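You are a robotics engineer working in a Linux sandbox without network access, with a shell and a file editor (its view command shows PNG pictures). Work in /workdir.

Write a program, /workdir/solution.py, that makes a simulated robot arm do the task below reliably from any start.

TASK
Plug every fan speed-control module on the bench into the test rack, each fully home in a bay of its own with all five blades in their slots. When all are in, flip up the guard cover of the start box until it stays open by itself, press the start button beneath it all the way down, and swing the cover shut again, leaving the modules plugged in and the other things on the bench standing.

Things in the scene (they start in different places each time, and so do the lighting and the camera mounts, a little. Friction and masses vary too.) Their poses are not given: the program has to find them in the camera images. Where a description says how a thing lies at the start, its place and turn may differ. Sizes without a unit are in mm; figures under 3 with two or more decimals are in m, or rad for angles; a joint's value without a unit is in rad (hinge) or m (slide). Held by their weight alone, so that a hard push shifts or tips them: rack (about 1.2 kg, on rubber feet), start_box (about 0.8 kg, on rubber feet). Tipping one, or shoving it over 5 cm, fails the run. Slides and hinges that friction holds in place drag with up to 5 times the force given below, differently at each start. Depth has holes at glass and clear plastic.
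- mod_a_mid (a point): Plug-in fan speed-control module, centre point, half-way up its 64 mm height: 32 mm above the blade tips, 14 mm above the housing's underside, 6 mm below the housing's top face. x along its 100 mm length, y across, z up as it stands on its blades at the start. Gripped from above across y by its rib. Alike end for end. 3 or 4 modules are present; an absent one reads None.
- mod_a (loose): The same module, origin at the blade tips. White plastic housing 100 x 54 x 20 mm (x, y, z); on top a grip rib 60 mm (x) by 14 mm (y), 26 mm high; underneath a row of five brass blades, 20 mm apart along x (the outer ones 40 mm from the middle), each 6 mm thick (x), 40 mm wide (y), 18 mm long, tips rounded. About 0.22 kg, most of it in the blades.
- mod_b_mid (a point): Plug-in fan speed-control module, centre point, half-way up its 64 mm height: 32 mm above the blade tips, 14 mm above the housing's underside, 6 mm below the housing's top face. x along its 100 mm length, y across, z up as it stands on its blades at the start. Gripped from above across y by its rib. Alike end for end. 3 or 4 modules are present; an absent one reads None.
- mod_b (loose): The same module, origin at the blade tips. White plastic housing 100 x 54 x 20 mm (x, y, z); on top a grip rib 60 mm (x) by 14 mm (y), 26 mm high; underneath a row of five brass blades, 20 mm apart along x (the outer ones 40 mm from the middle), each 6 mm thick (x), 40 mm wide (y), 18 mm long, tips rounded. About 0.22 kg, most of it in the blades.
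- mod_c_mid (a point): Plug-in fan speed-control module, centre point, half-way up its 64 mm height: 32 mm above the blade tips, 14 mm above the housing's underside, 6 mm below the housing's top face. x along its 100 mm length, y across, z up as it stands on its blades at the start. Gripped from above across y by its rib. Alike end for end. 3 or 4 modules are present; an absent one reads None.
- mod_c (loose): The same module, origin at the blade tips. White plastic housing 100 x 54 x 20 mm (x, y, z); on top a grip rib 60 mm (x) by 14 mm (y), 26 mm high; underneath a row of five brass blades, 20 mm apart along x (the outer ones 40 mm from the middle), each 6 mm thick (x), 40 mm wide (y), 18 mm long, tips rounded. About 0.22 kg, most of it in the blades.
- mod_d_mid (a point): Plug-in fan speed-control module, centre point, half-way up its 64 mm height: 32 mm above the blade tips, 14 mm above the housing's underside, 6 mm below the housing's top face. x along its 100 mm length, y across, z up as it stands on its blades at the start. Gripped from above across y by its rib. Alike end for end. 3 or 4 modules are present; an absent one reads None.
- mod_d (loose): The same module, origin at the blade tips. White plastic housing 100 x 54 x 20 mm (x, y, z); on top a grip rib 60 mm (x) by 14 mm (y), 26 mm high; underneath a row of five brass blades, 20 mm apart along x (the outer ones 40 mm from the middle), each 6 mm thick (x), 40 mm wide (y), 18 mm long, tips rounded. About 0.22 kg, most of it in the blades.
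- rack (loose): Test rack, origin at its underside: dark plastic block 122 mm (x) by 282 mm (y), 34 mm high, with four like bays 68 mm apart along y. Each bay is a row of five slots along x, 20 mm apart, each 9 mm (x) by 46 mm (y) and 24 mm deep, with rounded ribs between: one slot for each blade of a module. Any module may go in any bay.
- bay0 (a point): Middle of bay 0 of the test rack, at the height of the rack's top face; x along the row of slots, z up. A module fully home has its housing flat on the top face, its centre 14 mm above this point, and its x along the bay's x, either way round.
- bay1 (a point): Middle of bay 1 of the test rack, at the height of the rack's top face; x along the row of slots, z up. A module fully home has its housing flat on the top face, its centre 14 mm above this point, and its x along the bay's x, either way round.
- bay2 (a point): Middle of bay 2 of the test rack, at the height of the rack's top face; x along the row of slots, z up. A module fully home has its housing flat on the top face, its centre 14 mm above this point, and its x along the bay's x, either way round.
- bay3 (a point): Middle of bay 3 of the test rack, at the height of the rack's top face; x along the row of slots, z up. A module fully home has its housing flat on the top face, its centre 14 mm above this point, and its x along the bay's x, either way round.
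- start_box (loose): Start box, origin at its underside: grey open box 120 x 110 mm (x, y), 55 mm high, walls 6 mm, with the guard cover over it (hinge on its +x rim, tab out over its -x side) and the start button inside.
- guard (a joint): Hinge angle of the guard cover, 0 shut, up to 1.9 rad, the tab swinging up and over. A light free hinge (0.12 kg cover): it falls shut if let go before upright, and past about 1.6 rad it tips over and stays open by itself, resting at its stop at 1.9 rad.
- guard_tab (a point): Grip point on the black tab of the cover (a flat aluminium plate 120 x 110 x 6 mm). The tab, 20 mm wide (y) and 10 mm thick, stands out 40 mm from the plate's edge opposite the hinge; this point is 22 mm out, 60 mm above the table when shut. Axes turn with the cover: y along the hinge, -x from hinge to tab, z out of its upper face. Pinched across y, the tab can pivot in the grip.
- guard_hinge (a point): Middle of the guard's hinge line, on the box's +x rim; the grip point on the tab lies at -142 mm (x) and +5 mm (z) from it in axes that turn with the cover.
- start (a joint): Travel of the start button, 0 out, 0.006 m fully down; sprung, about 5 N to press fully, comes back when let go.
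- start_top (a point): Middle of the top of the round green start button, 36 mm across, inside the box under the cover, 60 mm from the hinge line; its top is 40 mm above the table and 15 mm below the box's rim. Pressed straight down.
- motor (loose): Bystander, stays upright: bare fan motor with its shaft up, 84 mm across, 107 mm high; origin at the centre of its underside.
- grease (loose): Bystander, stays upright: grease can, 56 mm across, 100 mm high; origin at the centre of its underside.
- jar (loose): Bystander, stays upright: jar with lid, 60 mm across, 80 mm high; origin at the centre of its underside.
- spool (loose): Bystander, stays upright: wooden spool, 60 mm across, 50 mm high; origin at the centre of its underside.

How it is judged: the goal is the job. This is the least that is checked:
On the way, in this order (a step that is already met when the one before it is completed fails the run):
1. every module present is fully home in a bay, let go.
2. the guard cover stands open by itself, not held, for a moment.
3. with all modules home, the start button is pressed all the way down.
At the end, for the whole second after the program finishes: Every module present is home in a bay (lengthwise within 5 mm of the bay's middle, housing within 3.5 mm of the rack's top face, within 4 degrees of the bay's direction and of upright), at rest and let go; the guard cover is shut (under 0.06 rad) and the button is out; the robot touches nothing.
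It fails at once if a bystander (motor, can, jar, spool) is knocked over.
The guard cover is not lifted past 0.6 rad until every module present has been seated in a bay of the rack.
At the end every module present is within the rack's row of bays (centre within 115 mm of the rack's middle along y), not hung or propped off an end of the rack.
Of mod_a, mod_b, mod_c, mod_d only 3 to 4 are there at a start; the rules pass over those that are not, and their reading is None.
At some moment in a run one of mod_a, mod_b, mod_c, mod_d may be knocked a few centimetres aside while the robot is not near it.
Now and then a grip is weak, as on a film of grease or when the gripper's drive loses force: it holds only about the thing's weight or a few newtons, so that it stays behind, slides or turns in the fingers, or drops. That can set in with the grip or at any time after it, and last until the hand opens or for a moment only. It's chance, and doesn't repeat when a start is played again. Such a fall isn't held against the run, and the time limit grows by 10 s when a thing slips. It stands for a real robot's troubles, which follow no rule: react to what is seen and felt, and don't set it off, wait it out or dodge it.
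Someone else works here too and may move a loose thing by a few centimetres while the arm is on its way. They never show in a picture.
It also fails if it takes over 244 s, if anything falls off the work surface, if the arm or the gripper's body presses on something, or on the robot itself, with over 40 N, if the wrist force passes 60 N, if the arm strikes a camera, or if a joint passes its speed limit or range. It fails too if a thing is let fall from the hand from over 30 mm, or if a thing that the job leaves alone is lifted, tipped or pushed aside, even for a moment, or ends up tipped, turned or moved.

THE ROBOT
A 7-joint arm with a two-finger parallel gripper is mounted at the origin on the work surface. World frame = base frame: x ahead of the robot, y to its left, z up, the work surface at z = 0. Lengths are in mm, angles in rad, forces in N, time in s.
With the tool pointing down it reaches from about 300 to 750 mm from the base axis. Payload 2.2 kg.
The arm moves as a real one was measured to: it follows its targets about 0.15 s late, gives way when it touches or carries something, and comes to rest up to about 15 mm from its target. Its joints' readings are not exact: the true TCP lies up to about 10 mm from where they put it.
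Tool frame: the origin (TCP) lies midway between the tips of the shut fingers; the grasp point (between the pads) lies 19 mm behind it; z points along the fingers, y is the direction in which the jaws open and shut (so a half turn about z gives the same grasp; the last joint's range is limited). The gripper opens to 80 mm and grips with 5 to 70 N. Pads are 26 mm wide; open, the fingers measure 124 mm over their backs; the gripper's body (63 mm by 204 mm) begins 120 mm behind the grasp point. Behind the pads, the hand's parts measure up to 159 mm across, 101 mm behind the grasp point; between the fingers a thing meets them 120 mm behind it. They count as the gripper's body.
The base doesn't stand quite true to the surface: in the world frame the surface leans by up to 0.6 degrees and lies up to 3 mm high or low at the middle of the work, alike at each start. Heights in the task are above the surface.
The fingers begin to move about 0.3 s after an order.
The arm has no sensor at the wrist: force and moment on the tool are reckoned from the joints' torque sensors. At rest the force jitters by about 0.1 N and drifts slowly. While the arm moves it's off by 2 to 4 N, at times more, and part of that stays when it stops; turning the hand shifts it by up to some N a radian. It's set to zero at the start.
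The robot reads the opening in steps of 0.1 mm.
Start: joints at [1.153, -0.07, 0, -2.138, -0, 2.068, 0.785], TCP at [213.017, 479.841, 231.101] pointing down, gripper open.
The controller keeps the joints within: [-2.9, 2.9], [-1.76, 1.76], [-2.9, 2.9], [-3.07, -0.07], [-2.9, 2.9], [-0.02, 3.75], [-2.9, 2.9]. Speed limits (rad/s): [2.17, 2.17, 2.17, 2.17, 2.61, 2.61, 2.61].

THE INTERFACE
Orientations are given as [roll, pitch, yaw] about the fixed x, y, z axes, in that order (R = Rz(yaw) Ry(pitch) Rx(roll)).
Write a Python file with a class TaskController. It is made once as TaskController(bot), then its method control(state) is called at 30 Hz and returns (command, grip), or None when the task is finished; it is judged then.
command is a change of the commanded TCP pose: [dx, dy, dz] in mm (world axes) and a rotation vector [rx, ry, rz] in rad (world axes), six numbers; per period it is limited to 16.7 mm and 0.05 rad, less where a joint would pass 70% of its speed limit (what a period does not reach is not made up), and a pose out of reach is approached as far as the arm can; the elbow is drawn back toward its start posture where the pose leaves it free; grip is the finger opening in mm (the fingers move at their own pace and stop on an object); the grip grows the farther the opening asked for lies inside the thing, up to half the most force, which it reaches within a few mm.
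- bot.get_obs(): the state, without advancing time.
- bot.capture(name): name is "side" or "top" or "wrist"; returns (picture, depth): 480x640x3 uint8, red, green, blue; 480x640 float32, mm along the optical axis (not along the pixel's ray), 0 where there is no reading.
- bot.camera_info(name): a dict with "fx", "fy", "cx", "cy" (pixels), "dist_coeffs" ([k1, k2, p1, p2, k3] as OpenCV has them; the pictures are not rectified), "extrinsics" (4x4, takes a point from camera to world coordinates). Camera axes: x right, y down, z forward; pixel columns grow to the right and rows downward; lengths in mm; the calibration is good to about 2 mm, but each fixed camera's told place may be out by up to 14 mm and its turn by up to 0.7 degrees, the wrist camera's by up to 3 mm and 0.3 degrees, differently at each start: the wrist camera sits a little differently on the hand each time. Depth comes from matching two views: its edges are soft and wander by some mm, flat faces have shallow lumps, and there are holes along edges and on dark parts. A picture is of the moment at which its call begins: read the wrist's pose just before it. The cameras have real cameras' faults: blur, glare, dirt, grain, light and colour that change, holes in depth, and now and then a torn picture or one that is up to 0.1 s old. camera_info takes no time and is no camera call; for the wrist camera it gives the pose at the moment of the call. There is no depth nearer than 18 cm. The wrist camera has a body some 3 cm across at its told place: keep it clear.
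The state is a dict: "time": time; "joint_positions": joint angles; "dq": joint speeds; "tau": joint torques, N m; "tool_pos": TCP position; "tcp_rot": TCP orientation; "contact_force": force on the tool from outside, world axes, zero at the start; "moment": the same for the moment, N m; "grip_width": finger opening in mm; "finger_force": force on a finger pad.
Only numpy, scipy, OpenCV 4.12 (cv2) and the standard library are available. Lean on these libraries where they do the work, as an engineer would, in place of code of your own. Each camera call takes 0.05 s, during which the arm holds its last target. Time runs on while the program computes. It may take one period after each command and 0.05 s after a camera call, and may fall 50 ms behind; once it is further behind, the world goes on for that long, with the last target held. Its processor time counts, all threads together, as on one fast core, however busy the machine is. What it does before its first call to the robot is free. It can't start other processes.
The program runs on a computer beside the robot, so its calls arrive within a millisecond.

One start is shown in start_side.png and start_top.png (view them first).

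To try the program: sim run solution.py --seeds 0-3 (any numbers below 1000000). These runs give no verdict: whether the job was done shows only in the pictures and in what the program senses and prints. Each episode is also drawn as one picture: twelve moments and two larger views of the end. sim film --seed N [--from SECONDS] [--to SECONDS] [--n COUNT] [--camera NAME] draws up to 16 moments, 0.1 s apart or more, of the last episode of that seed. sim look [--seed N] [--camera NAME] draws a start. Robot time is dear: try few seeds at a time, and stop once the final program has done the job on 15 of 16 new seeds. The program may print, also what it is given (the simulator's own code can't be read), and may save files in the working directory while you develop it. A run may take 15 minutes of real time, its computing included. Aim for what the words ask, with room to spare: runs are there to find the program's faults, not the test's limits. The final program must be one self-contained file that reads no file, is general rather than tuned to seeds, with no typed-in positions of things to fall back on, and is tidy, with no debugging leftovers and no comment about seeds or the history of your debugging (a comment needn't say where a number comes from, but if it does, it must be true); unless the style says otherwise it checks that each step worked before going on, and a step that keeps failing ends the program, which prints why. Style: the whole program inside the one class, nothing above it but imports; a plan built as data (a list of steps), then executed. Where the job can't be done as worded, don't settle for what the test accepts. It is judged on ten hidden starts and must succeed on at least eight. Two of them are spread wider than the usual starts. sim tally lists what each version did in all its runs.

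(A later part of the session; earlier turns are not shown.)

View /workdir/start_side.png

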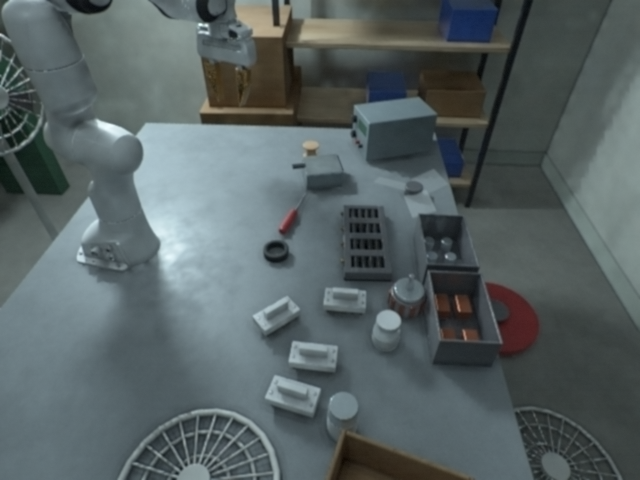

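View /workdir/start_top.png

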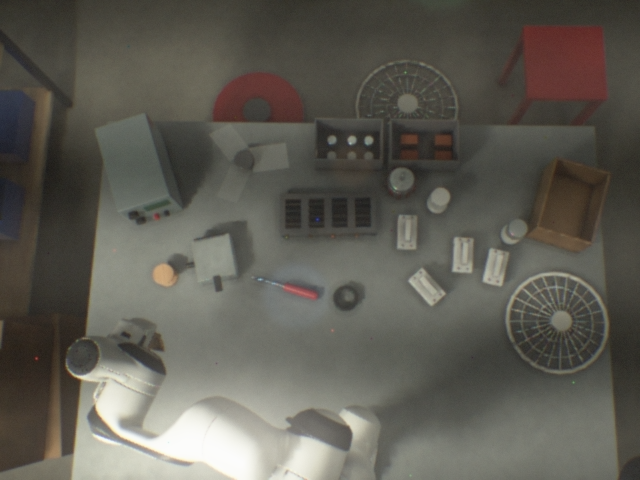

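```bash
cd /workdir; cat > solution.py <<'E'
from collections import deque
from types import SimpleNamespace

import cv2
import numpy as np
from scipy import ndimage
from scipy.optimize import least_squares
from scipy.spatial.transform import Rotation


class TaskController:
    """Plugs the modules into the rack, then opens the guard, presses start and shuts the guard.

    Everything is found in the wrist camera's depth pictures. Poses are 4x4 matrices (mm) in a
    frame that is levelled on the bench top at every look, each with z up:
      hand    at the TCP, x toward the wrist camera
      module  at the middle of the housing's top face
      rack    at the middle of its top face
      box     at the middle of its underside, x toward the hinge

    Steps are generators that set self.target and self.grip and yield once per control period.
    """

    class Failed(Exception):
        """A step did not work; the message says why."""

    # The things
    HOUSING_HALF = (50.0, 27.0)
    HOUSING_THICK = 20.0
    BLADE_LENGTH = 18.0
    RIB_HEIGHT = 26.0
    RIB_WIDTH = 14.0
    MODULE_COUNTS = (3, 4)
    RACK_HALF = (61.0, 141.0)
    RACK_TOP = 34.0
    BAYS = (102.0, 34.0, -34.0, -102.0)
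    BOX_HALF = (60.0, 55.0)
    COVER_TOP = 62.0
    HINGE = (60.0, 0.0, 55.0)
    TAB_WIDTH = 20.0
    GUARD_STOP = 1.9
    BUTTON_TOP = 40.0
    BUTTON_TRAVEL = 6.0

    # How they are handled
    TIP_GAP = 5.0                    # fingertips above the housing of a gripped module
    RIB_OPENING = 30.0
    TAB_OPENING = 44.0
    TAB_PIVOT = (-146.0, 0.0, 5.0)   # pinched point, from the hinge, in the cover's axes
    TAB_BITE = 13.0                  # fingertips below the pinched point
    CARRY_Z = 105.0
    HOVER_Z = 140.0
    ABOVE_GUARD_Z = 250.0
    SURVEY_Z = 280.0

    # The arm
    PERIOD = 1 / 30
    LAG_PERIODS = 5
    TRIM_GAIN = 3.0
    TRIM_LIMIT = np.array([20.0, 20.0, 20.0, 0.1, 0.1, 0.1])
    REACH = (250.0, 800.0)
    TOOL_FLIP = np.diag([1.0, -1.0, -1.0])

    # The height map of the bench, indexed [x, y]
    CELL = 2.0
    MAP_ORIGIN = np.array([0.0, -800.0])
    MAP_SHAPE = (450, 800)

    # ------------------------------------------------------------------ plan

    def __init__(self, bot):
        cv2.setNumThreads(1)
        self.bot = bot
        self.state = bot.get_obs()
        self.init_camera()

        self.lean = np.zeros(3)      # levelling turn, in axes that swing with the arm
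        self.floor = 0.0             # height of the bench as the arm reckons it
        self.target = self.hand()
        self.sent = self.to_robot(self.target)
        self.recent = deque([self.target] * self.LAG_PERIODS, self.LAG_PERIODS)
        self.trim = np.zeros(6)
        self.trimming = np.ones(6)
        self.grip = self.RIB_OPENING

        self.heights = np.full(self.MAP_SHAPE, np.nan, np.float32)
        self.rack = None
        self.box = None
        self.guard_angle = 0.0
        self.module_count = 0
        self.picked_at = None        # hand pose at which the held module was gripped
        self.tip_offsets = []        # where the camera places the fingertips, in the hand frame

        self.plan = self.build_plan()
        self.runner = self.execute()

    def build_plan(self):
        """The job as a list of (name, step, arguments, tries)."""
        plan = [("survey the bench", self.survey, (), 3)]
        plan += [(f"plug in module {n}", self.plug_until, (n,), 5)
                 for n in range(1, len(self.BAYS) + 1)]
        plan += [("confirm that no module is left", self.confirm_modules, (), 4),
                 ("open the guard", self.open_guard, (), 4),
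                 ("press start", self.press_start, (), 3),
                 ("shut the guard", self.shut_guard, (), 4)]
        return plan

    def execute(self):
        for name, step, arguments, tries in self.plan:
            for attempt in range(1, tries + 1):
                try:
                    yield from step(*arguments)
                    print(f"{self.state['time']:6.1f} s  {name}: done")
                    break
                except self.Failed as why:
                    print(f"{self.state['time']:6.1f} s  {name}, try {attempt}: {why}")
                    yield from self.recover()
                    if attempt == tries:
                        print(f"Stopping: could not {name}: {why}")
                        return

    def control(self, state):
        self.state = state
        try:
            next(self.runner)
        except StopIteration:
            return None
        return self.servo(), self.grip

    # ------------------------------------------------------------------ steps: modules

    def survey(self):
        """Map the arm's reach from above and find the rack, the box and the modules."""
        yield from self.sweep()
        self.rack = self.match_rack(self.heights, None)
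        self.box = self.match_box(self.heights, None)
        self.module_count = len(self.find_modules())
        if self.module_count not in self.MODULE_COUNTS:
            raise self.Failed(f"found {self.module_count} modules")

    def sweep(self):
        stations = [(590, 0.7), (590, 0.2), (590, -0.3), (590, -0.75),
                    (390, -0.8), (390, -0.1), (390, 0.6)]
        yield from self.rise(self.HOVER_Z)
        for radius, azimuth in reversed(stations):
            yield from self.move(self.pose(yaw=azimuth) @ self.pose(radius, 0, self.SURVEY_Z))
            yield from self.look()

    def plug_until(self, count):
        """Plug modules in until `count` of them, or all there are, sit home."""
        for _ in range(len(self.BAYS) + 1):
            free, loose = self.take_stock()
            if len(self.BAYS) - len(free) >= min(count, self.module_count):
                return
            if not loose:
                yield from self.sweep()
                self.rack = self.match_rack(self.heights, self.rack)
                raise self.Failed("lost sight of a module")
            module = min(loose, key=lambda m: self.distance(m, self.rack))
            bay = self.choose_bay(free, module)
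            yield from self.pick(module)
            yield from self.carry(bay)
            yield from self.insert(bay)
            yield from self.inspect_rack()
            if bay in self.take_stock()[0]:
                raise self.Failed("the module is not home")
        raise self.Failed("the modules do not stay home")

    def confirm_modules(self):
        """With a bay still empty, search the bench once more before the guard is touched."""
        if self.take_stock()[0]:
            yield from self.sweep()
            yield from self.inspect_rack()
            free, loose = self.take_stock()
            self.module_count = max(self.module_count, len(self.BAYS) - len(free) + len(loose))
            yield from self.plug_until(len(self.BAYS))

    def take_stock(self):
        """The bays that hold no module fully home, and the modules that are not home."""
        free, loose = list(self.BAYS), []
        for module in self.find_modules():
            x, y, z = self.into(self.rack, module[:3, 3])
            bay = min(self.BAYS, key=lambda b: abs(b - y))
            square = abs(module[:3, 0] @ self.rack[:3, 0]) > np.cos(0.12) and module[2, 2] > np.cos(0.06)
            if square and bay in free and abs(x) < 9 and abs(y - bay) < 12 and abs(z - self.HOUSING_THICK) < 2.5:
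                free.remove(bay)
            else:
                loose.append(module)
        return free, loose

    def choose_bay(self, free, module):
        """Far bays first, so that no module passes over another; from the rack itself, the nearest."""
        place = self.into(self.rack, module[:3, 3])
        choose = min if (np.abs(place[:2]) < self.RACK_HALF).all() else max
        return choose(free, key=lambda bay: abs(bay - place[1]))

    def pick(self, module):
        """Look closely at a module, grip its rib and lift it."""
        self.grip = self.RIB_OPENING
        module = self.easier_way_round(module)
        for _ in range(3):
            yield from self.travel(self.upright(module, self.HOVER_Z) @ self.pose(-40))
            view = yield from self.look()
            before, module = module, self.locate_module(view, module)
            if self.distance(before, module) < 20:
                break
        grasp = module @ self.pose(z=self.TIP_GAP)
        yield from self.move(grasp @ self.pose(z=75))
        yield from self.move(grasp @ self.pose(z=32), guarded=True)
        yield from self.settle(2.0)
        view = yield from self.look(remember=False)
        module = self.fit_outline(view, module, self.outline(self.HOUSING_HALF))
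        grasp = module @ self.pose(z=self.TIP_GAP) @ self.pose(*-self.tip_offset())
        yield from self.move(grasp, speed=60, guarded=True)
        yield from self.settle(1.5)
        self.picked_at = grasp
        yield from self.set_grip(0.0)
        self.check_grip(self.RIB_WIDTH, "missed the module's rib")
        yield from self.move(self.pose(z=25) @ grasp, speed=100)
        yield from self.move(self.upright(grasp, max(self.CARRY_Z, self.target[2, 3])))
        self.locate_held((yield from self.look(remember=False)))
        self.heights[self.footprint(module, np.add(self.HOUSING_HALF, 7))] = np.nan

    def easier_way_round(self, module):
        """Of a module's two equal poses, the one nearer the rack's turn that the wrist can reach."""
        module = self.facing(module, self.rack[:3, 0])
        twist = self.wrap(self.yaw(module) - self.azimuth(module[:3, 3]))
        return module if twist > -1.6 else module @ self.pose(yaw=np.pi)

    def carry(self, bay):
        """Take the held module to above a bay, low over the bench where there is a way."""
        goal = self.upright(self.rack @ self.pose(0, bay), self.CARRY_Z)
        route = self.plan_route(self.target, goal)
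        if route is None:
            over_all = self.HOVER_Z + 35
            yield from self.rise(over_all)
            yield from self.move(self.upright(goal, over_all), holding=self.RIB_WIDTH)
            self.locate_rack((yield from self.look(remember=False)))
            yield from self.move(self.upright(self.rack @ self.pose(0, bay), self.CARRY_Z))
        else:
            yield from self.move(goal, via=route, speed=300, holding=self.RIB_WIDTH)

    def insert(self, bay):
        """Line the held module up with a bay by sight, push it home by feel and let go."""
        for clearance in (22.0, 5.0):
            for _ in range(3):
                view = yield from self.look(remember=False)
                held = self.locate_held(view)
                self.locate_rack(view)
                seat = self.rack @ self.pose(0, bay, self.HOUSING_THICK)
                home = seat @ np.linalg.inv(held)
                if self.distance(home, self.target) < 6:
                    break
                yield from self.move(self.pose(z=self.target[2, 3] - home[2, 3]) @ home)
            if clearance > 10:
                yield from self.move(self.pose(z=self.BLADE_LENGTH + 8) @ home, speed=60)
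            else:
                yield from self.move(self.pose(z=self.BLADE_LENGTH + 4) @ home, speed=60)
            yield from self.settle(0.8)
        yield from self.push_down(home[2, 3], 10.0)
        if self.hand()[2, 3] - home[2, 3] > 3:
            yield from self.wiggle(home[2, 3] + 8)
            yield from self.push_down(home[2, 3], 14.0)
        proud = self.hand()[2, 3] - home[2, 3]
        if proud > 3:
            raise self.Failed(f"the module stuck {proud:.0f} mm short of home")
        yield from self.set_grip(self.RIB_OPENING)
        self.picked_at = None
        self.tip_offsets.append([0.0, held[1, 3], np.clip(seat[2, 3] - self.hand()[2, 3], -3, 3)])
        yield from self.ease_off()

    def wiggle(self, height):
        """Circle the pressed-down hand until it sinks below a height."""
        centre = self.target
        for phase in np.linspace(0, 4 * np.pi, 90):
            radius = min(8.0, 2 + phase)
            self.target = self.pose(radius * np.cos(phase), radius * np.sin(phase)) @ centre
            yield
            if self.hand()[2, 3] < height:
                return
        self.target = centre

    def inspect_rack(self):
        yield from self.rise(self.CARRY_Z)
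        yield from self.move(self.upright(self.rack, 200) @ self.pose(-45))
        self.locate_rack((yield from self.look()))

    def recover(self):
        """After a failure: put down what is held, let go, back off and look around."""
        yield from self.ease_off()
        if self.picked_at is not None and self.state["grip_width"] > self.RIB_WIDTH / 2:
            if self.distance(self.target, self.picked_at) > 15:
                yield from self.rise(self.HOVER_Z + 35)
                yield from self.move(self.upright(self.picked_at, self.target[2, 3]))
            yield from self.move(self.pose(z=25) @ self.picked_at)
            yield from self.push_down(self.picked_at[2, 3], 6.0)
            yield from self.ease_off()
        self.picked_at = None
        yield from self.set_grip(max(self.grip, min(self.state["grip_width"] + 16, 80)))
        yield from self.rise(self.ABOVE_GUARD_Z)
        self.grip = self.RIB_OPENING
        yield from self.move(self.upright(self.target, self.ABOVE_GUARD_Z) @ self.pose(-40))
        yield from self.look()

    # ------------------------------------------------------------------ steps: start box

    def open_guard(self):
        yield from self.inspect_box()
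        if self.guard_angle < 1.7:
            yield from self.swing_guard(self.GUARD_STOP - 0.06)
            yield from self.inspect_box()
        if self.guard_angle < 1.7:
            raise self.Failed("the guard does not stand open")

    def shut_guard(self):
        yield from self.inspect_box()
        if self.guard_angle > 0.04:
            yield from self.swing_guard(0.015)
            yield from self.inspect_box()
        if self.guard_angle > 0.04:
            raise self.Failed("the guard is not shut")

    def press_start(self):
        """Press with shut fingers, the hand leaning back to keep its camera off the open cover."""
        yield from self.open_guard()
        self.grip = 0.0
        button = self.box @ self.pose(z=self.BUTTON_TOP, pitch=-0.15) @ self.pose(*-self.tip_offset())
        yield from self.move(self.pose(z=190) @ button @ self.pose(-30))
        yield from self.move(self.pose(z=40) @ button, speed=200, guarded=True)
        yield from self.move(self.pose(z=8) @ button, speed=60, guarded=True)
        yield from self.settle(1.5)
        force = yield from self.push_down(button[2, 3] - self.BUTTON_TRAVEL, 14.0)
        yield from self.wait(0.3)
        depth = button[2, 3] - self.hand()[2, 3]
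        yield from self.ease_off()
        yield from self.move(self.pose(z=50) @ button)
        yield from self.move(self.pose(z=self.ABOVE_GUARD_Z - self.BUTTON_TOP) @ button @ self.pose(-30))
        if force < 9 or depth < self.BUTTON_TRAVEL / 3:
            raise self.Failed(f"the button went down {depth:.1f} mm under {force:.0f} N")

    def inspect_box(self):
        """Update the box's pose and the guard's angle from above."""
        for _ in range(3):
            before = self.box
            height = self.HOVER_Z + 20 if self.guard_angle < 0.3 else self.ABOVE_GUARD_Z
            yield from self.travel(self.upright(self.box, height) @ self.pose(-85))
            self.locate_box((yield from self.look()))
            if self.distance(before, self.box) < 20:
                return

    def swing_guard(self, end):
        """Pinch the tab, lead it round the hinge to an angle, let go and draw back."""
        start = self.guard_angle
        self.grip = self.TAB_OPENING
        yield from self.move(self.pose(z=45) @ self.tab_grasp(start))
        yield from self.settle(2.0)
        yield from self.move(self.tab_grasp(start), speed=70, guarded=True)
        yield from self.settle(1.5)
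        yield from self.pinch(self.TAB_WIDTH, 12.0)
        self.check_grip(self.TAB_WIDTH, "missed the guard's tab")
        self.guard_angle = self.GUARD_STOP
        for share in self.ramp(1.0 + 2.2 * abs(end - start)):
            self.target = self.tab_grasp(start + share * (end - start))
            yield
            self.check_grip(self.TAB_WIDTH, "the tab slipped out of the fingers")
        yield from self.wait(0.4)
        yield from self.set_grip(self.TAB_OPENING)
        self.guard_angle = end
        yield from self.rise(self.target[2, 3] + 60)

    def tab_grasp(self, angle):
        pivot = self.box @ self.pose(*self.HINGE, pitch=angle) @ self.pose(*self.TAB_PIVOT)
        x, y, z = pivot[:3, 3]
        return self.pose(x, y, z - self.TAB_BITE, self.yaw(self.box)) @ self.pose(*-self.tip_offset())

    def tip_offset(self):
        return np.median(self.tip_offsets, axis=0) if self.tip_offsets else np.zeros(3)

    # ------------------------------------------------------------------ motion

    def servo(self):
        """The command for this period: the target plus an integral trim against sag and friction."""
        due = self.recent[0]
        motion = self.difference(self.target, due)
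        pace = np.linalg.norm(motion[:3]) / 20 + np.linalg.norm(motion[3:]) / 0.08
        gain = self.trimming * self.TRIM_GAIN * self.PERIOD / (1 + pace ** 2)
        self.trim += gain * self.difference(due, self.hand())
        self.trim = np.clip(self.trim, -self.TRIM_LIMIT, self.TRIM_LIMIT)
        self.recent.append(self.target)

        step = self.difference(self.to_robot(self.shifted(self.target, self.trim)), self.sent)
        step /= max(1.0, np.linalg.norm(step[:3]) / 16, np.linalg.norm(step[3:]) / 0.048)
        self.sent = self.shifted(self.sent, step)
        return step

    def levelling(self):
        swing = Rotation.from_euler("z", self.azimuth(self.state["tool_pos"]))
        return Rotation.from_rotvec(swing.apply(self.lean)).as_matrix()

    def tool(self):
        tool = self.pose(*self.state["tool_pos"])
        tool[:3, :3] = Rotation.from_euler("xyz", self.state["tcp_rot"]).as_matrix()
        return tool

    def hand(self):
        hand = self.pose(z=-self.floor) @ self.tool()
        hand[:3, :3] = self.levelling() @ hand[:3, :3] @ self.TOOL_FLIP
        return hand

    def to_robot(self, hand):
        tool = self.pose(z=self.floor) @ hand
        tool[:3, :3] = self.levelling().T @ hand[:3, :3] @ self.TOOL_FLIP
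        return tool

    def ramp(self, seconds):
        """Shares of a smooth move, one per period."""
        u = np.linspace(0, 1, int(seconds / self.PERIOD) + 2)[1:]
        return u * u * (3 - 2 * u)

    def wait(self, seconds):
        for _ in range(round(seconds / self.PERIOD)):
            yield

    def move(self, goal, speed=380.0, via=None, guarded=False, holding=None):
        """Move straight, or along a Bezier curve in the plane; `holding` is a grip width to keep."""
        start = self.target
        change = self.difference(goal, start)
        turn = self.wrist_turn(start, goal)
        if abs(turn - change[5]) > np.pi:
            change[3:] = 0.0, 0.0, turn
        length = np.linalg.norm(change[:3])
        if via is not None:
            length = np.linalg.norm(np.diff(via, axis=0), axis=1).sum()
        swing = self.azimuth(goal[:3, 3]) - self.azimuth(start[:3, 3])
        angle = max(np.linalg.norm(change[3:]), abs(swing), 0.85 * abs(turn - swing))
        resting = self.state["contact_force"][2]
        for share in self.ramp(max(1.5 * length / speed, 1.25 * angle, 0.07 * np.sqrt(length))):
            self.target = self.shifted(start, share * change)
            if via is not None:
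                self.target[:2, 3] = self.bezier(share) @ via
            yield
            if guarded and self.state["contact_force"][2] - resting > 10:
                raise self.Failed("the fingers met something on the way down")
            if holding:
                self.check_grip(holding, "the module slipped out of the fingers")
        self.target = goal

    def wrist_turn(self, start, goal):
        """Yaw from one hand pose to another, the way round that stays in the last joint's range."""
        def unwrapped(hand):
            middle = self.azimuth(hand[:3, 3]) + np.pi / 4
            return middle + self.wrap(self.yaw(hand) - middle)
        return unwrapped(goal) - unwrapped(start)

    def rise(self, height):
        if self.target[2, 3] < height - 1:
            yield from self.move(self.pose(z=height - self.target[2, 3]) @ self.target)

    def travel(self, goal):
        yield from self.rise(self.HOVER_Z)
        yield from self.move(goal)

    def settle(self, tolerance, seconds=2.0):
        """Give the trim time to bring the hand onto its target."""
        calm = 0
        for _ in self.wait(seconds):
            error = self.difference(self.target, self.hand())
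            near = np.abs(error[:3]).max() < tolerance and np.abs(error[3:]).max() < 0.012 * tolerance
            calm = calm + 1 if near else 0
            if calm == 4:
                return
            yield

    def push_down(self, height, force):
        """Sink softly toward a height until the hand bears down with a force; returns the force."""
        self.trimming = np.zeros(6)
        pressed = max(0.0, self.hand()[2, 3] - self.target[2, 3] - 3)
        resting = self.state["contact_force"][2] - pressed
        while self.target[2, 3] > height - 25:
            felt = self.state["contact_force"][2] - resting
            if felt > force:
                break
            self.target = self.pose(z=-(25 if felt < force / 2 else 12) * self.PERIOD) @ self.target
            yield
        yield from self.wait(0.25)
        return self.state["contact_force"][2] - resting

    def ease_off(self):
        """Stop bearing down, and take up trimming again."""
        yield from self.rise(self.hand()[2, 3])
        self.recent.extend([self.target] * self.LAG_PERIODS)
        self.trimming = np.ones(6)

    def set_grip(self, opening):
        """Order an opening and wait until the fingers stand still."""
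        self.grip = opening
        yield from self.wait(0.4)
        widths = deque(maxlen=4)
        for _ in self.wait(1.5):
            widths.append(self.state["grip_width"])
            if len(widths) == widths.maxlen and np.ptp(widths) < 0.15:
                return
            yield

    def pinch(self, width, force):
        """Close gently on a thing of known width, so that it can pivot between the pads."""
        yield from self.set_grip(width)
        while self.state["finger_force"] < force and self.grip > width - 6:
            self.grip -= 2.0 * self.PERIOD
            yield
        yield from self.wait(0.3)

    def check_grip(self, width, complaint):
        if abs(self.state["grip_width"] - width) > 4:
            raise self.Failed(complaint)

    def plan_route(self, start, goal):
        """Control points of a short curve that keeps the carried module off tall things, or None."""
        tall = self.heights > np.where(self.footprint(self.rack, np.add(self.RACK_HALF, 8)), 62, 44)
        tall = cv2.morphologyEx(tall.astype(np.uint8), cv2.MORPH_OPEN, np.ones((2, 2), np.uint8))
        room = cv2.distanceTransform(1 - tall, cv2.DIST_L2, 5) * self.CELL

        a, b = start[:2, 3], goal[:2, 3]
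        bends = [np.zeros(2)] + [r * np.array([np.cos(t), np.sin(t)])
                                 for r in (70, 150, 260) for t in np.arange(8) * np.pi / 4]
        curves = np.array([[a, (2 * a + b) / 3 + p, (a + 2 * b) / 3 + q, b] for p in bends for q in bends])
        shares = np.linspace(0, 1, 40)
        paths = self.bezier(shares) @ curves
        rim = self.outline(self.HOUSING_HALF, spacing=20, inset=0)[:, :2]
        yaws = self.yaw(start) + shares * self.wrist_turn(start, goal)
        rims = np.array([rim @ self.pose(yaw=yaw)[:2, :2].T for yaw in yaws])
        gaps = room[self.cells(paths[:, :, None] + rims)].min(axis=2)

        wanted = np.minimum(28.0, gaps[:, :1] - 4 + 0.15 * np.linalg.norm(paths - a, axis=2))
        wanted = np.minimum(wanted, gaps[:, -1:] - 4 + 0.15 * np.linalg.norm(paths - b, axis=2))
        radii = np.linalg.norm(paths, axis=2)
        clear = (gaps >= np.maximum(wanted, 5)).all(axis=1)
        clear &= radii.min(axis=1) > min(330, radii[0].min() - 1)
        clear &= radii.max(axis=1) < max(730, radii[0].max() + 1)
        if not clear.any():
            return None
        lengths = np.linalg.norm(np.diff(curves, axis=1), axis=2)
        cost = np.linalg.norm(lengths, axis=1) + 3 * np.maximum(50 - gaps, 0).mean(axis=1)
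        return curves[clear][cost[clear].argmin()]

    # ------------------------------------------------------------------ seeing

    def init_camera(self):
        info = self.bot.camera_info("wrist")
        self.lens = np.array([[info["fx"], 0, info["cx"]], [0, info["fy"], info["cy"]], [0, 0, 1]])
        self.rectify = cv2.initUndistortRectifyMap(
            self.lens, np.asarray(info["dist_coeffs"], float), None, self.lens, (640, 480), cv2.CV_32FC1)
        pixels = np.dstack([*np.meshgrid(np.arange(640), np.arange(480)), np.ones((480, 640))])
        self.rays = (pixels @ np.linalg.inv(self.lens).T).astype(np.float32)

    def look(self, remember=True):
        """Take a wrist picture once the arm is still."""
        yield from self.wait(0.3)
        for _ in self.wait(0.6):
            if np.abs(self.state["dq"]).max() < 0.02:
                break
            yield
        self.state = self.bot.get_obs()
        mount = np.linalg.inv(self.tool()) @ self.bot.camera_info("wrist")["extrinsics"]
        return self.make_view(self.bot.capture("wrist")[1], mount, remember)

    def make_view(self, raw, mount, remember):
        """Level the frame on the bench in a depth picture and turn it into points and a height map."""
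        valid = (raw > 0).astype(np.float32)
        weight = cv2.GaussianBlur(valid, (0, 0), 1.5)
        patched = np.where(weight > 0.2, cv2.GaussianBlur(raw, (0, 0), 1.5) / np.maximum(weight, 0.2), 0)
        depth = cv2.remap(cv2.medianBlur(np.where(raw > 0, raw, patched), 3), *self.rectify, cv2.INTER_NEAREST)
        solid = (depth > 0) & (cv2.morphologyEx(depth, cv2.MORPH_GRADIENT, np.ones((3, 3), np.uint8)) < 5)
        local = self.out_of(mount, self.rays[solid] * depth[solid][:, None]) * np.float32([1, -1, -1])
        fingers = (np.abs(local[:, 0] + 6) < 22) & (np.abs(local[:, 1]) < 60) & (local[:, 2] > -3)
        local = local[~fingers]

        self.level_on_bench(local[::40])
        hand = self.hand()
        points = self.out_of(hand, local)
        heights = np.full(self.MAP_SHAPE, -np.inf, np.float32)
        np.maximum.at(heights.ravel(), np.ravel_multi_index(self.cells(points[:, :2]), self.MAP_SHAPE), points[:, 2])
        seen = np.isfinite(heights)
        heights[~seen] = np.nan
        if remember:
            covered = cv2.morphologyEx(seen.astype(np.uint8), cv2.MORPH_CLOSE, np.ones((15, 15), np.uint8)) > 0
            self.heights[covered] = heights[covered]
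        camera = hand @ np.diag([1.0, -1.0, -1.0, 1.0]) @ mount
        return SimpleNamespace(depth=depth, camera=camera, hand=hand, heights=heights,
                               points=points[points[:, 2] > 15])

    def level_on_bench(self, local):
        hand = self.hand()
        points = self.out_of(hand, local) - [hand[0, 3], hand[1, 3], 0]
        points = points[np.abs(points[:, 2]) < 20]
        if len(points) < 400:
            return
        (slope_x, slope_y, height), inliers = self.fit_plane(points)
        if inliers.mean() > 0.5:
            swing = Rotation.from_euler("z", -self.azimuth(hand[:3, 3]))
            self.lean += swing.apply([-slope_y, slope_x, 0.0])
            self.floor += height

    def find_modules(self):
        """Modules in the height map: a smooth patch the size of a rib's top, over a flat housing."""
        known = np.isfinite(self.heights)
        square = np.ones((3, 3), np.uint8)
        top = cv2.dilate(np.where(known, self.heights, np.float32(-1e3)), square)
        bottom = cv2.erode(np.where(known, self.heights, np.float32(1e3)), square)
        labels, _ = ndimage.label((top - bottom < 6) & (top > 45) & (top < 125))
        modules = []
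        for label, window in enumerate(ndimage.find_objects(labels), 1):
            rib = self.map_points(window, labels[window] == label)
            if not 45 < len(rib) < 400:
                continue
            corners = cv2.boxPoints(cv2.minAreaRect(rib[:, :2].astype(np.float32)))
            across, along = sorted(np.diff(corners[:3], axis=0), key=np.linalg.norm)
            middle = corners.mean(axis=0)
            if not (42 < np.linalg.norm(along) < 72 and np.linalg.norm(across) < 22
                    and self.REACH[0] < np.linalg.norm(middle) < self.REACH[1]):
                continue
            crest = self.pose(*middle, np.median(rib[:, 2]), np.arctan2(along[1], along[0]))
            around = self.into(crest, self.map_points(self.window(middle, 60)))
            x, y, z = np.abs(around[:, 0]), np.abs(around[:, 1]), around[:, 2]
            housing = around[(x < 47) & (y < 24) & ((x > 34) | (y > 10))]
            if len(housing) < 120:
                continue
            plane, inliers = self.fit_plane(housing)
            face = self.plane_pose(plane)
            if inliers.mean() > 0.55 and abs(plane[2] * face[2, 2] + self.RIB_HEIGHT) < 4:
                face[:3, 3] = -self.RIB_HEIGHT * face[:3, 2]
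                modules.append(crest @ face)
        return modules

    def locate_module(self, view, guess):
        near = [m for m in self.take_stock()[1] if self.distance(m, guess) < 100]
        if not near:
            raise self.Failed("the module is no longer where it was")
        module = self.facing(min(near, key=lambda m: self.distance(m, guess)), guess[:3, 0])
        if module[2, 2] > np.cos(0.04):
            module = self.upright(module, module[2, 3])
        return self.fit_outline(view, module, self.outline(self.HOUSING_HALF))

    def locate_held(self, view):
        """The gripped module's pose in the hand frame, from the end of it that the camera sees."""
        self.check_grip(self.RIB_WIDTH, "the module slipped out of the fingers")
        points = self.into(view.hand, view.points)
        x, y, z = points.T
        housing = points[(x > 18) & (x < 46) & (np.abs(y) > 11) & (np.abs(y) < 24) & (z > -30)]
        if len(housing) < 300:
            raise self.Failed("the module is not seen in the fingers")
        plane, _ = self.fit_plane(housing)
        if abs(plane[0]) > 0.2 or plane[2] < -17:
            raise self.Failed("the module has slid or turned in the fingers")
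        held = self.fit_outline(view, view.hand @ self.plane_pose((plane[0], 0.0, plane[2])),
                                self.outline(self.HOUSING_HALF), turn=False)
        return np.linalg.inv(view.hand) @ held

    def match_rack(self, heights, guess):
        evidence = (np.abs(heights - self.RACK_TOP) < 4).astype(np.float32) - (heights < 6)
        rack = self.match(evidence, [(0, self.RACK_HALF)], guess, np.pi, "rack")
        return self.facing(self.pose(z=self.RACK_TOP) @ rack, rack[:3, 3] if guess is None else guess[:3, 0])

    def locate_rack(self, view):
        slot_ends = [(x + dx, bay + side * 23.0, 0.0, -side)
                     for bay in self.BAYS for side in (-1, 1) for x in range(-40, 41, 20) for dx in (-1, 1)]
        edges = np.vstack([self.outline(self.RACK_HALF), slot_ends])
        self.rack = self.fit_outline(view, self.match_rack(view.heights, self.rack), edges)

    def match_box(self, heights, guess):
        off = np.abs(heights - self.COVER_TOP)
        evidence = (off < 6).astype(np.float32) - (off > 10)
        return self.match(evidence, [(0, self.BOX_HALF), (-80, (20, self.TAB_WIDTH / 2))],
                          guess, 2 * np.pi, "start box")

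    def locate_box(self, view):
        """The cover either lies shut or stands at its stop, where it reaches above all else."""
        points = self.into(self.box, view.points)
        x, y, z = points.T
        cover = points[(x > 20) & (x < 150) & (np.abs(y) < 90) & (z > 112) & (z < 160)]
        if len(cover) > 200:
            (slope_y, slope_z, _), inliers = self.fit_plane(cover[:, [1, 2, 0]])
            angle = np.pi / 2 + np.arctan(slope_z)
            if inliers.sum() > 200 and abs(angle - self.GUARD_STOP) < 0.2 and abs(slope_y) < 0.6:
                self.guard_angle = self.GUARD_STOP
                self.locate_open_box(view, -np.arctan(slope_y))
                return
        lid = self.match_box(view.heights, self.box) @ self.pose(z=self.COVER_TOP)
        edges = self.outline(self.BOX_HALF)
        lid = self.fit_outline(view, lid, edges[(edges[:, 0] < 50) & (np.abs(edges[:, 1]) > 16)])
        points = self.into(lid, view.points)
        (slope, _, _), _ = self.fit_plane(points[(np.abs(points[:, :2]) < 45).all(axis=1)])
        self.box, self.guard_angle = self.upright(lid, 0.0), max(0.0, -np.arctan(slope))

    def locate_open_box(self, view, turn):
        """The round button marks the middle of the box."""
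        off = np.abs(view.heights - self.BUTTON_TOP)
        labels, _ = ndimage.label(ndimage.binary_closing(off < 3))
        buttons = []
        for label, window in enumerate(ndimage.find_objects(labels), 1):
            patch = self.map_points(window, labels[window] == label)[:, :2]
            if len(patch) > 120:
                middle, radius = cv2.minEnclosingCircle(patch.astype(np.float32))
                if 14 < radius < 22:
                    buttons.append(self.pose(*middle, yaw=self.yaw(self.box) + turn))
        buttons = [button for button in buttons if self.distance(button, self.box) < 80]
        if not buttons:
            raise self.Failed("the start button is not seen")
        self.box = min(buttons, key=lambda button: self.distance(button, self.box))

    def match(self, evidence, rectangles, guess, symmetry, name):
        """Place and turn at which a shape of (x, half size) rectangles best covers the evidence."""
        if guess is None:
            window, yaws = np.s_[0:, 0:], np.arange(0, symmetry, 0.06)
        else:
            window, yaws = self.window(guess[:2, 3], 240), self.yaw(guess) + np.linspace(-0.48, 0.48, 25)
        cell = 2 * self.CELL
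        coarse = cv2.resize(evidence[window], None, fx=0.5, fy=0.5, interpolation=cv2.INTER_AREA)
        corner = self.MAP_ORIGIN + self.CELL * (np.array([window[0].start, window[1].start]) + 0.5)
        places = corner + cell * np.moveaxis(np.indices(coarse.shape), 0, -1)
        allowed = np.linalg.norm(places, axis=2) < self.REACH[1]
        if guess is not None:
            allowed &= np.linalg.norm(places - guess[:2, 3], axis=2) < 90

        size = int(max(np.hypot(abs(x) + half[0], half[1]) for x, half in rectangles) / cell) + 4
        grid = cell * np.moveaxis(np.mgrid[-size:size + 1, -size:size + 1], 0, -1)
        best, best_score = None, 0.12
        for yaw in yaws:
            local = grid @ self.pose(yaw=yaw)[:2, :2]
            outside = np.min([(np.abs(local - [x, 0]) - half).max(axis=2) for x, half in rectangles], axis=0)
            template = np.clip(-outside / 2, -1, 1) * (outside < 12)
            scores = cv2.filter2D(coarse, -1, template / np.abs(template).sum(), borderType=cv2.BORDER_CONSTANT)
            scores *= allowed
            peak = np.unravel_index(scores.argmax(), scores.shape)
            if scores[peak] > best_score:
                best, best_score = self.pose(*places[peak], yaw=yaw), scores[peak]
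        if best is None:
            raise self.Failed(f"the {name} is not seen")
        return best

    def fit_outline(self, view, face, edges, turn=True):
        """Slide a face within its plane until its edges (x, y, outward normal) lie on depth steps."""
        for reach in (12.0, 5.0):
            found, offsets = self.find_steps(view, face, edges, reach)
            x, y, nx, ny = edges[found].T
            if min(np.abs(nx).sum(), np.abs(ny).sum()) < 6:
                raise self.Failed("an outline is not where it was expected")
            design = np.column_stack([nx, ny, (x * ny - y * nx) / 50])[:, :3 if turn else 2]
            shift = least_squares(lambda s: design @ s - offsets, np.zeros(design.shape[1]),
                                  jac=lambda s: design.copy(), loss="soft_l1", f_scale=0.6).x
            face = face @ self.pose(shift[0], shift[1], yaw=shift[2] / 50 if turn else 0.0)
        return face

    def find_steps(self, view, face, edges, reach):
        """For each edge point, how far outward of it the depth falls away from the face."""
        drop = 12.0
        scan = np.arange(-reach - 2, reach, 0.3)
        flat = edges[:, None, :2] + scan[:, None] * edges[:, None, 2:]
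        camera = np.linalg.inv(face) @ view.camera
        eye = camera[:3, 3]
        image = self.into(camera, np.dstack([flat, np.zeros(flat.shape[:2])])) @ self.lens.T
        depth = cv2.remap(view.depth, (image[..., :2] / image[..., 2:]).astype(np.float32), None, cv2.INTER_NEAREST)
        height = np.where(depth > 0, eye[2] * (1 - depth / image[..., 2]), np.nan)

        index = np.arange(len(scan))
        last_on_face = np.maximum.accumulate(np.where(np.abs(height) < 2.5, index, -1), axis=1)
        last_hidden = np.maximum.accumulate(np.where(height < 4, -9, index), axis=1)
        fallen = (height < -drop) & (last_on_face > last_hidden + 8) & (last_on_face >= 0)
        found = fallen.any(axis=1)
        offsets = scan[fallen.argmax(axis=1)]
        # Where the camera sees the wall under an edge, the step shows farther out than the edge is.
        eye_out = ((eye[:2] - edges[:, :2]) * edges[:, 2:]).sum(axis=1) - offsets
        offsets -= np.maximum(eye_out, 0) * drop / eye[2]
        return found, offsets[found]

    def fit_plane(self, points):
        """Robust fit of z = a x + b y + c; returns (a, b, c) and which points lie on it."""
        if len(points) < 20:
            raise self.Failed("too little depth on a face")
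        design, z = np.column_stack([points[:, :2], np.ones(len(points))]), points[:, 2]
        triples = np.random.default_rng(0).integers(len(points), size=(60, 3))
        planes = (np.linalg.pinv(design[triples]) @ z[triples, None])[..., 0]
        some = np.s_[::1 + len(points) // 1500]
        plane = planes[np.minimum(np.abs(planes @ design[some].T - z[some]), 2.0).sum(axis=1).argmin()]
        for _ in range(3):
            inliers = np.abs(design @ plane - z) < 2.0
            plane = np.linalg.lstsq(design[inliers], z[inliers], rcond=None)[0]
        return plane, inliers

    # ------------------------------------------------------------------ the height map

    def cells(self, xy):
        index = np.rint((xy - self.MAP_ORIGIN) / self.CELL).astype(int)
        return tuple(np.clip(index[..., k], 0, self.MAP_SHAPE[k] - 1) for k in (0, 1))

    def window(self, xy, radius):
        return tuple(slice(low, high + 1) for low, high in zip(self.cells(xy - radius), self.cells(xy + radius)))

    def map_points(self, window, mask=True):
        heights = self.heights[window]
        mask = np.isfinite(heights) & mask
        index = np.argwhere(mask) + [window[0].start, window[1].start]
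        return np.column_stack([self.MAP_ORIGIN + self.CELL * index, heights[mask]])

    def footprint(self, pose, half):
        corners = self.out_of(pose, np.array([[1, 1, 0], [1, -1, 0], [-1, -1, 0], [-1, 1, 0]]) * [*half, 0.0])
        rows, columns = self.cells(corners[:, :2])
        polygon = np.column_stack([columns, rows]).astype(np.int32)
        return cv2.fillConvexPoly(np.zeros(self.MAP_SHAPE, np.uint8), polygon, 1) > 0

    # ------------------------------------------------------------------ geometry

    @staticmethod
    def pose(x=0.0, y=0.0, z=0.0, yaw=0.0, pitch=0.0):
        pose = np.eye(4)
        pose[:3, :3] = Rotation.from_euler("yz", [pitch, yaw]).as_matrix()
        pose[:3, 3] = x, y, z
        return pose

    @staticmethod
    def plane_pose(plane):
        """The frame on the plane z = a x + b y + c, over the origin, with its x over the x axis."""
        a, b, c = plane
        x, z = np.array([1.0, 0.0, a]), np.array([-a, -b, 1.0])
        axes = np.column_stack([x, np.cross(z, x), z])
        pose = np.eye(4)
        pose[:3, :3], pose[2, 3] = axes / np.linalg.norm(axes, axis=0), c
        return pose

    @staticmethod
    def outline(half, spacing=2.0, inset=4.0):
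        """Points round a rectangle, as rows of (x, y, outward normal)."""
        xs, ys = (np.linspace(inset - h, h - inset, int(2 * h / spacing) + 1) for h in half)
        return np.array([(x, side * half[1], 0, side) for side in (-1, 1) for x in xs]
                        + [(side * half[0], y, side, 0) for side in (-1, 1) for y in ys])

    @staticmethod
    def bezier(u):
        return np.stack([(1 - u) ** 3, 3 * u * (1 - u) ** 2, 3 * u * u * (1 - u), u ** 3], axis=-1)

    @staticmethod
    def difference(a, b):
        """Shift and rotation vector, in world axes, that take pose b to pose a."""
        return np.r_[a[:3, 3] - b[:3, 3], Rotation.from_matrix(a[:3, :3] @ b[:3, :3].T).as_rotvec()]

    @staticmethod
    def shifted(pose, change):
        result = pose.copy()
        result[:3, 3] += change[:3]
        result[:3, :3] = Rotation.from_rotvec(change[3:]).as_matrix() @ pose[:3, :3]
        return result

    @staticmethod
    def out_of(pose, points):
        pose = pose.astype(points.dtype)
        return points @ pose[:3, :3].T + pose[:3, 3]

    def into(self, pose, points):
        return self.out_of(np.linalg.inv(pose), points)

    def upright(self, pose, z):
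        return self.pose(pose[0, 3], pose[1, 3], z, self.yaw(pose))

    def facing(self, pose, direction):
        """The pose or its half turn, whichever has its x along a direction."""
        return pose if pose[:3, 0] @ direction >= 0 else pose @ self.pose(yaw=np.pi)

    @staticmethod
    def distance(a, b):
        return np.linalg.norm(a[:2, 3] - b[:2, 3])

    @staticmethod
    def yaw(pose):
        return np.arctan2(pose[1, 0], pose[0, 0])

    @staticmethod
    def azimuth(point):
        return np.arctan2(point[1], point[0])

    @staticmethod
    def wrap(angle):
        return (angle + np.pi) % (2 * np.pi) - np.pi
E
cat > wrap.txt <<'E'


import pickle, time, traceback
Base = TaskController
def f(T): return f"[{T[0,3]:.1f} {T[1,3]:.1f} {T[2,3]:.1f} | "+" ".join(f"{a:.1f}" for a in Rotation.from_matrix(T[:3,:3]).as_euler('xyz',degrees=True))+"]"
class Spy:
    def __init__(s,b): s.b=b; s.get_obs=b.get_obs; s.camera_info=b.camera_info
    def capture(s,n): s.last=s.b.capture(n); return s.last
class TaskController(Base):
    def __init__(s,bot):
        s.V=[]; s.L=[]; s.T=[]; super().__init__(Spy(bot))
    def P(s,*a):
        t=f"   {s.state['time']:.1f} v{len(s.V)-1} "+" ".join(str(x) for x in a); s.T.append(t)
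        if VERB: print(t)
    def control(s,st):
        try: r=super().control(st)
        except Exception: print(traceback.format_exc()); r=None
        s.L.append((st,s.target,s.hand(),s.trim.copy(),s.grip))
        if st['time']>TMAX: r=None
        if r is None:
            n=f"d/r{int(s.rack[0,3]) if s.rack is not None else 0}_{int(time.time())%100000}.pk"; print(n, 'count',s.module_count, 'tip',np.round(s.tip_offset(),1))
            pickle.dump((s.V,s.L,s.T,s.heights),open(n,'wb'))
        return r
    def make_view(s,raw,mount,remember):
        s.V.append(dict(rgb=cv2.imencode('.jpg',s.bot.last[0][...,::-1])[1],raw=raw.astype(np.float16),mount=mount,remember=remember,state=s.state,lean=s.lean.copy(),floor=s.floor,rack=s.rack,box=s.box))
        return super().make_view(raw,mount,remember)
    def locate_module(s,v,g):
        r=super().locate_module(v,g); s.P('mod',f(g),f(r)); return r
    def locate_held(s,v):
        r=super().locate_held(v); s.P('held',f(r),round(s.state['grip_width'],1),round(s.state['finger_force'],1)); return r
    def locate_rack(s,v):
        super().locate_rack(v); s.P('rack',f(s.rack))
    def locate_box(s,v):
        super().locate_box(v); s.P('box',f(s.box),round(s.guard_angle,3))
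    def settle(s,*a):
        t=s.state['time']; yield from super().settle(*a); e=s.difference(s.target,s.hand())
        s.P('settle',round(s.state['time']-t,1),np.round(e[:3],1),np.round(np.degrees(e[3:]),1))
    def push_down(s,h,F,*a,**k):
        r=yield from super().push_down(h,F,*a,**k); s.P('push',round(r,1),'above',round(s.hand()[2,3]-h,1),np.round(s.difference(s.hand(),s.target)[:3],1)); return r
    def wiggle(s,*a):
        print('WIGGLE',s.state['time']); yield from super().wiggle(*a)
E
cat > dev.sh <<'E'
#!/bin/bash
# usage: dev.sh seeds verbose tmax [extra]
(cat solution.py; echo "VERB=${2:-1}; TMAX=${3:-240}"; cat wrap.txt $4) > dev.py; sim run dev.py --seeds $1
E
chmod +x dev.sh
cat > off.py <<'E'
import pickle,numpy as np,cv2,time
from solution import TaskController as C
from scipy.spatial.transform import Rotation
np.set_printoptions(suppress=True,precision=2,linewidth=170)
def f(T): return f"[{T[0,3]:.1f} {T[1,3]:.1f} {T[2,3]:.1f} | "+" ".join(f"{a:.1f}" for a in Rotation.from_matrix(T[:3,:3]).as_euler('xyz',degrees=True))+"]"
D0=pickle.load(open('d/p1.pk','rb'))[0]['wrist']
class B:
    def get_obs(s): return D0[3]
    def camera_info(s,n): return D0[2]
def col(h):
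    c=cv2.applyColorMap(np.clip(np.nan_to_num(h+10)*2,0,255).astype(np.uint8),cv2.COLORMAP_TURBO); c[np.isnan(h)]=0; return c[::-1,::-1]
def replay(c,v):
    c.state=v['state']; c.lean=v['lean'].copy(); c.floor=v['floor']; c.rack=v['rack']; c.box=v['box']
    return c.make_view(v['raw'].astype(np.float32),v['mount'],v['remember'])
if __name__=='__main__':
  for n in '12':
    D,_=pickle.load(open(f'd/p{n}.pk','rb')); c=C(B())
    for k in [f'w{i}{b}' for i in range(7) for b in ('','b')]:
        p,d,i,o=D[k]; c.state=o; t=time.time(); v=c.make_view(d,np.linalg.inv(c.tool())@i['extrinsics'],True); t1=time.time()
        try:
            if k[1] in '01':
                if c.box is None: c.box=c.match_box(c.heights,None)
                c.locate_box(v); print(k,f(c.box),c.guard_angle)
            elif k[1] in '23':
                if c.rack is None: c.rack=c.match_rack(c.heights,None)
                c.locate_rack(v); print(k,f(c.rack))
            else:
                for m in c.find_modules():
                    try: print(k,f(m),f(c.fit_outline(v,m,c.outline(c.HOUSING_HALF))))
                    except c.Failed as e: print(k,f(m),e)
        except c.Failed as e: print(k,e)
        print('     t',round(t1-t,3),round(time.time()-t1,3))
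E
python3 off.py
```

```text
w0 [500.7 261.8 0.0 | 0.0 0.0 8.9] 0.00041977474922278525
     t 0.097 0.839
w0b [501.2 262.0 0.0 | 0.0 0.0 9.4] 0.002006549379243657
     t 0.064 0.078
w1 [501.3 263.0 0.0 | 0.0 0.0 9.3] 0.0004000251655600891
     t 0.058 0.076
w1b [501.3 263.2 0.0 | 0.0 0.0 9.2] 0.0006568417184798899
     t 0.061 0.076
w2 [669.0 131.9 34.0 | 0.0 0.0 1.2]
     t 0.049 0.693
w2b [668.8 131.9 34.0 | 0.0 0.0 1.2]
     t 0.06 0.079
w3 [669.6 132.7 34.0 | 0.0 0.0 1.4]
     t 0.042 0.072
w3b [669.5 132.9 34.0 | 0.0 0.0 1.5]
     t 0.039 0.076
w4 [473.8 -273.4 38.0 | 0.0 -0.1 -71.6] [473.8 -272.9 38.0 | 0.0 -0.1 -71.7]
w4 [495.4 -411.9 38.1 | -0.5 -0.0 13.0] [495.9 -411.9 38.1 | -0.5 -0.0 12.6]
w4 [530.4 -128.1 37.7 | -0.5 -0.1 -83.7] [530.2 -128.6 37.7 | -0.5 -0.1 -83.0]
w4 [674.2 -114.3 38.1 | -0.6 -0.4 0.0] [678.3 -119.2 38.2 | -0.6 -0.4 -1.0]
     t 0.044 0.042
w4b [473.3 -273.2 38.0 | -0.1 0.1 -70.3] [474.3 -272.5 38.0 | -0.1 0.0 -72.1]
w4b [495.7 -412.2 38.1 | -0.2 0.1 12.8] [496.4 -411.8 38.1 | -0.2 0.1 12.3]
w4b [529.9 -128.0 37.9 | -0.2 0.1 -81.5] [530.0 -128.5 37.9 | -0.2 0.1 -83.0]
w4b [674.1 -114.3 38.1 | -0.8 -0.2 0.0] [678.1 -119.8 38.2 | -0.8 -0.2 -1.2]
     t 0.036 0.038
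w5 [474.2 -271.6 38.0 | 0.0 0.0 -71.6] [475.7 -272.7 38.0 | 0.0 0.0 -71.5]
w5 [496.9 -412.5 38.0 | 0.2 -0.1 12.1] [497.5 -410.9 38.0 | 0.2 -0.1 12.8]
w5 [530.3 -129.0 38.0 | -0.0 -0.0 -80.5] [530.4 -127.5 38.0 | -0.0 -0.0 -82.6]
w5 [674.0 -114.4 38.1 | -0.8 -0.0 0.0] an outline is not where it was expected
     t 0.056 0.033
w5b [474.3 -271.6 38.2 | 0.1 -0.0 -71.6] [475.7 -272.9 38.2 | 0.1 -0.0 -71.3]
w5b [497.2 -411.6 38.0 | 0.0 -0.1 13.0] [497.8 -410.9 38.0 | 0.0 -0.1 13.0]
w5b [530.3 -128.9 38.0 | -0.1 0.1 -83.7] [530.4 -127.9 38.0 | -0.1 0.1 -82.6]
w5b [674.0 -114.4 38.1 | -0.8 -0.0 0.0] an outline is not where it was expected
     t 0.05 0.031
w6 [478.6 -273.2 38.1 | -0.2 -0.0 -73.3] [477.9 -273.8 38.1 | -0.2 -0.0 -71.3]
w6 [500.8 -413.9 38.4 | 0.1 0.0 12.1] [500.2 -412.4 38.4 | 0.1 0.0 12.4]
w6 [531.9 -129.3 37.9 | 0.0 -0.2 -84.3] [534.1 -132.1 38.0 | 0.0 -0.2 -82.9]
w6 [674.0 -114.3 38.1 | -0.6 -0.0 0.0] an outline is not where it was expected
     t 0.045 0.03
w6b [477.8 -272.8 38.0 | -0.2 -0.1 -71.6] [477.9 -273.7 38.0 | -0.2 -0.1 -71.7]
w6b [500.9 -413.9 38.2 | -0.1 0.1 12.5] [500.3 -412.4 38.2 | -0.1 0.1 12.7]
w6b [532.8 -129.1 38.0 | 0.1 -0.2 -86.6] [533.9 -131.1 38.0 | 0.1 -0.2 -83.4]
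w6b [673.9 -118.2 38.1 | -0.3 0.2 0.0] an outline is not where it was expected
     t 0.049 0.034
w0 [479.9 385.6 0.0 | 0.0 0.0 -29.9] 0.00013113766437263856
     t 0.043 0.93
w0b [480.0 385.6 0.0 | 0.0 0.0 -29.6] 0.0012690827245237554
     t 0.043 0.064
w1 [480.4 386.4 0.0 | 0.0 0.0 -29.8] 0.0008326058467502944
     t 0.039 0.066
w1b [480.4 386.5 0.0 | 0.0 0.0 -29.8] 0.0003144972914411652
     t 0.041 0.057
w2 [538.3 64.4 34.0 | 0.0 0.0 -13.5]
     t 0.028 0.592
w2b [538.3 64.1 34.0 | 0.0 0.0 -13.5]
     t 0.033 0.087
w3 [538.9 64.5 34.0 | 0.0 0.0 -13.4]
     t 0.047 0.08
w3b [539.0 64.6 34.0 | 0.0 0.0 -13.4]
     t 0.037 0.062
w4 [350.1 -305.1 38.1 | -0.1 -0.2 0.0] [349.9 -305.4 38.1 | -0.1 -0.2 0.5]
w4 [400.1 -193.1 38.3 | 0.2 0.2 35.5] [399.4 -194.7 38.3 | 0.2 0.2 37.5]
w4 [457.1 -347.8 38.4 | 0.2 -0.0 -23.6] [458.1 -347.1 38.4 | 0.2 0.0 -25.2]
     t 0.033 0.025
w4b [350.1 -305.1 38.1 | -0.3 -0.1 0.0] [350.2 -305.5 38.1 | -0.3 -0.1 0.4]
w4b [399.8 -192.4 38.3 | 0.2 0.2 33.7] [399.5 -194.6 38.3 | 0.2 0.2 38.0]
w4b [456.3 -347.2 38.4 | 0.1 0.1 -24.8] [457.9 -347.3 38.4 | 0.1 0.1 -24.7]
     t 0.035 0.025
w5 [350.1 -305.1 38.1 | -0.3 -0.1 0.0] an outline is not where it was expected
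w5 [400.5 -193.2 38.2 | 0.0 0.1 38.2] [401.2 -195.8 38.2 | 0.0 0.1 38.5]
w5 [457.8 -347.8 38.4 | -0.0 -0.1 -24.6] [458.3 -346.4 38.4 | -0.0 -0.1 -25.3]
     t 0.036 0.021
w5b [350.1 -305.1 38.1 | -0.3 -0.1 0.0] an outline is not where it was expected
w5b [400.2 -193.5 38.3 | -0.0 0.0 40.2] [401.1 -195.1 38.3 | -0.0 0.0 37.7]
w5b [458.4 -347.4 38.4 | -0.1 -0.1 -25.0] [458.5 -346.6 38.4 | -0.1 -0.1 -25.8]
     t 0.035 0.022
w6 [353.0 -302.9 38.5 | 0.3 0.0 0.0] [353.1 -303.1 38.5 | 0.3 -0.0 0.9]
w6 [402.2 -191.6 38.4 | 0.4 0.1 36.0] [402.3 -192.6 38.4 | 0.4 0.0 38.1]
w6 [460.0 -344.1 38.6 | -0.3 -0.0 -26.6] [460.4 -345.1 38.6 | -0.3 -0.0 -25.5]
w6 [656.5 -240.5 38.3 | -0.1 -0.0 45.0] [659.7 -236.6 38.3 | -0.1 -0.0 49.4]
     t 0.034 0.029
w6b [352.0 -302.9 38.3 | 0.3 0.0 0.0] [352.9 -303.2 38.3 | 0.3 0.0 0.3]
w6b [402.0 -191.0 38.2 | 0.5 0.1 42.0] [402.4 -192.7 38.2 | 0.5 0.1 37.6]
w6b [460.2 -343.7 38.7 | -0.4 0.1 -25.6] [460.3 -345.2 38.7 | -0.4 0.1 -25.5]
w6b [656.9 -242.7 38.3 | -0.1 0.0 49.4] [659.7 -236.6 38.3 | -0.1 0.0 49.4]
     t 0.033 0.03
```

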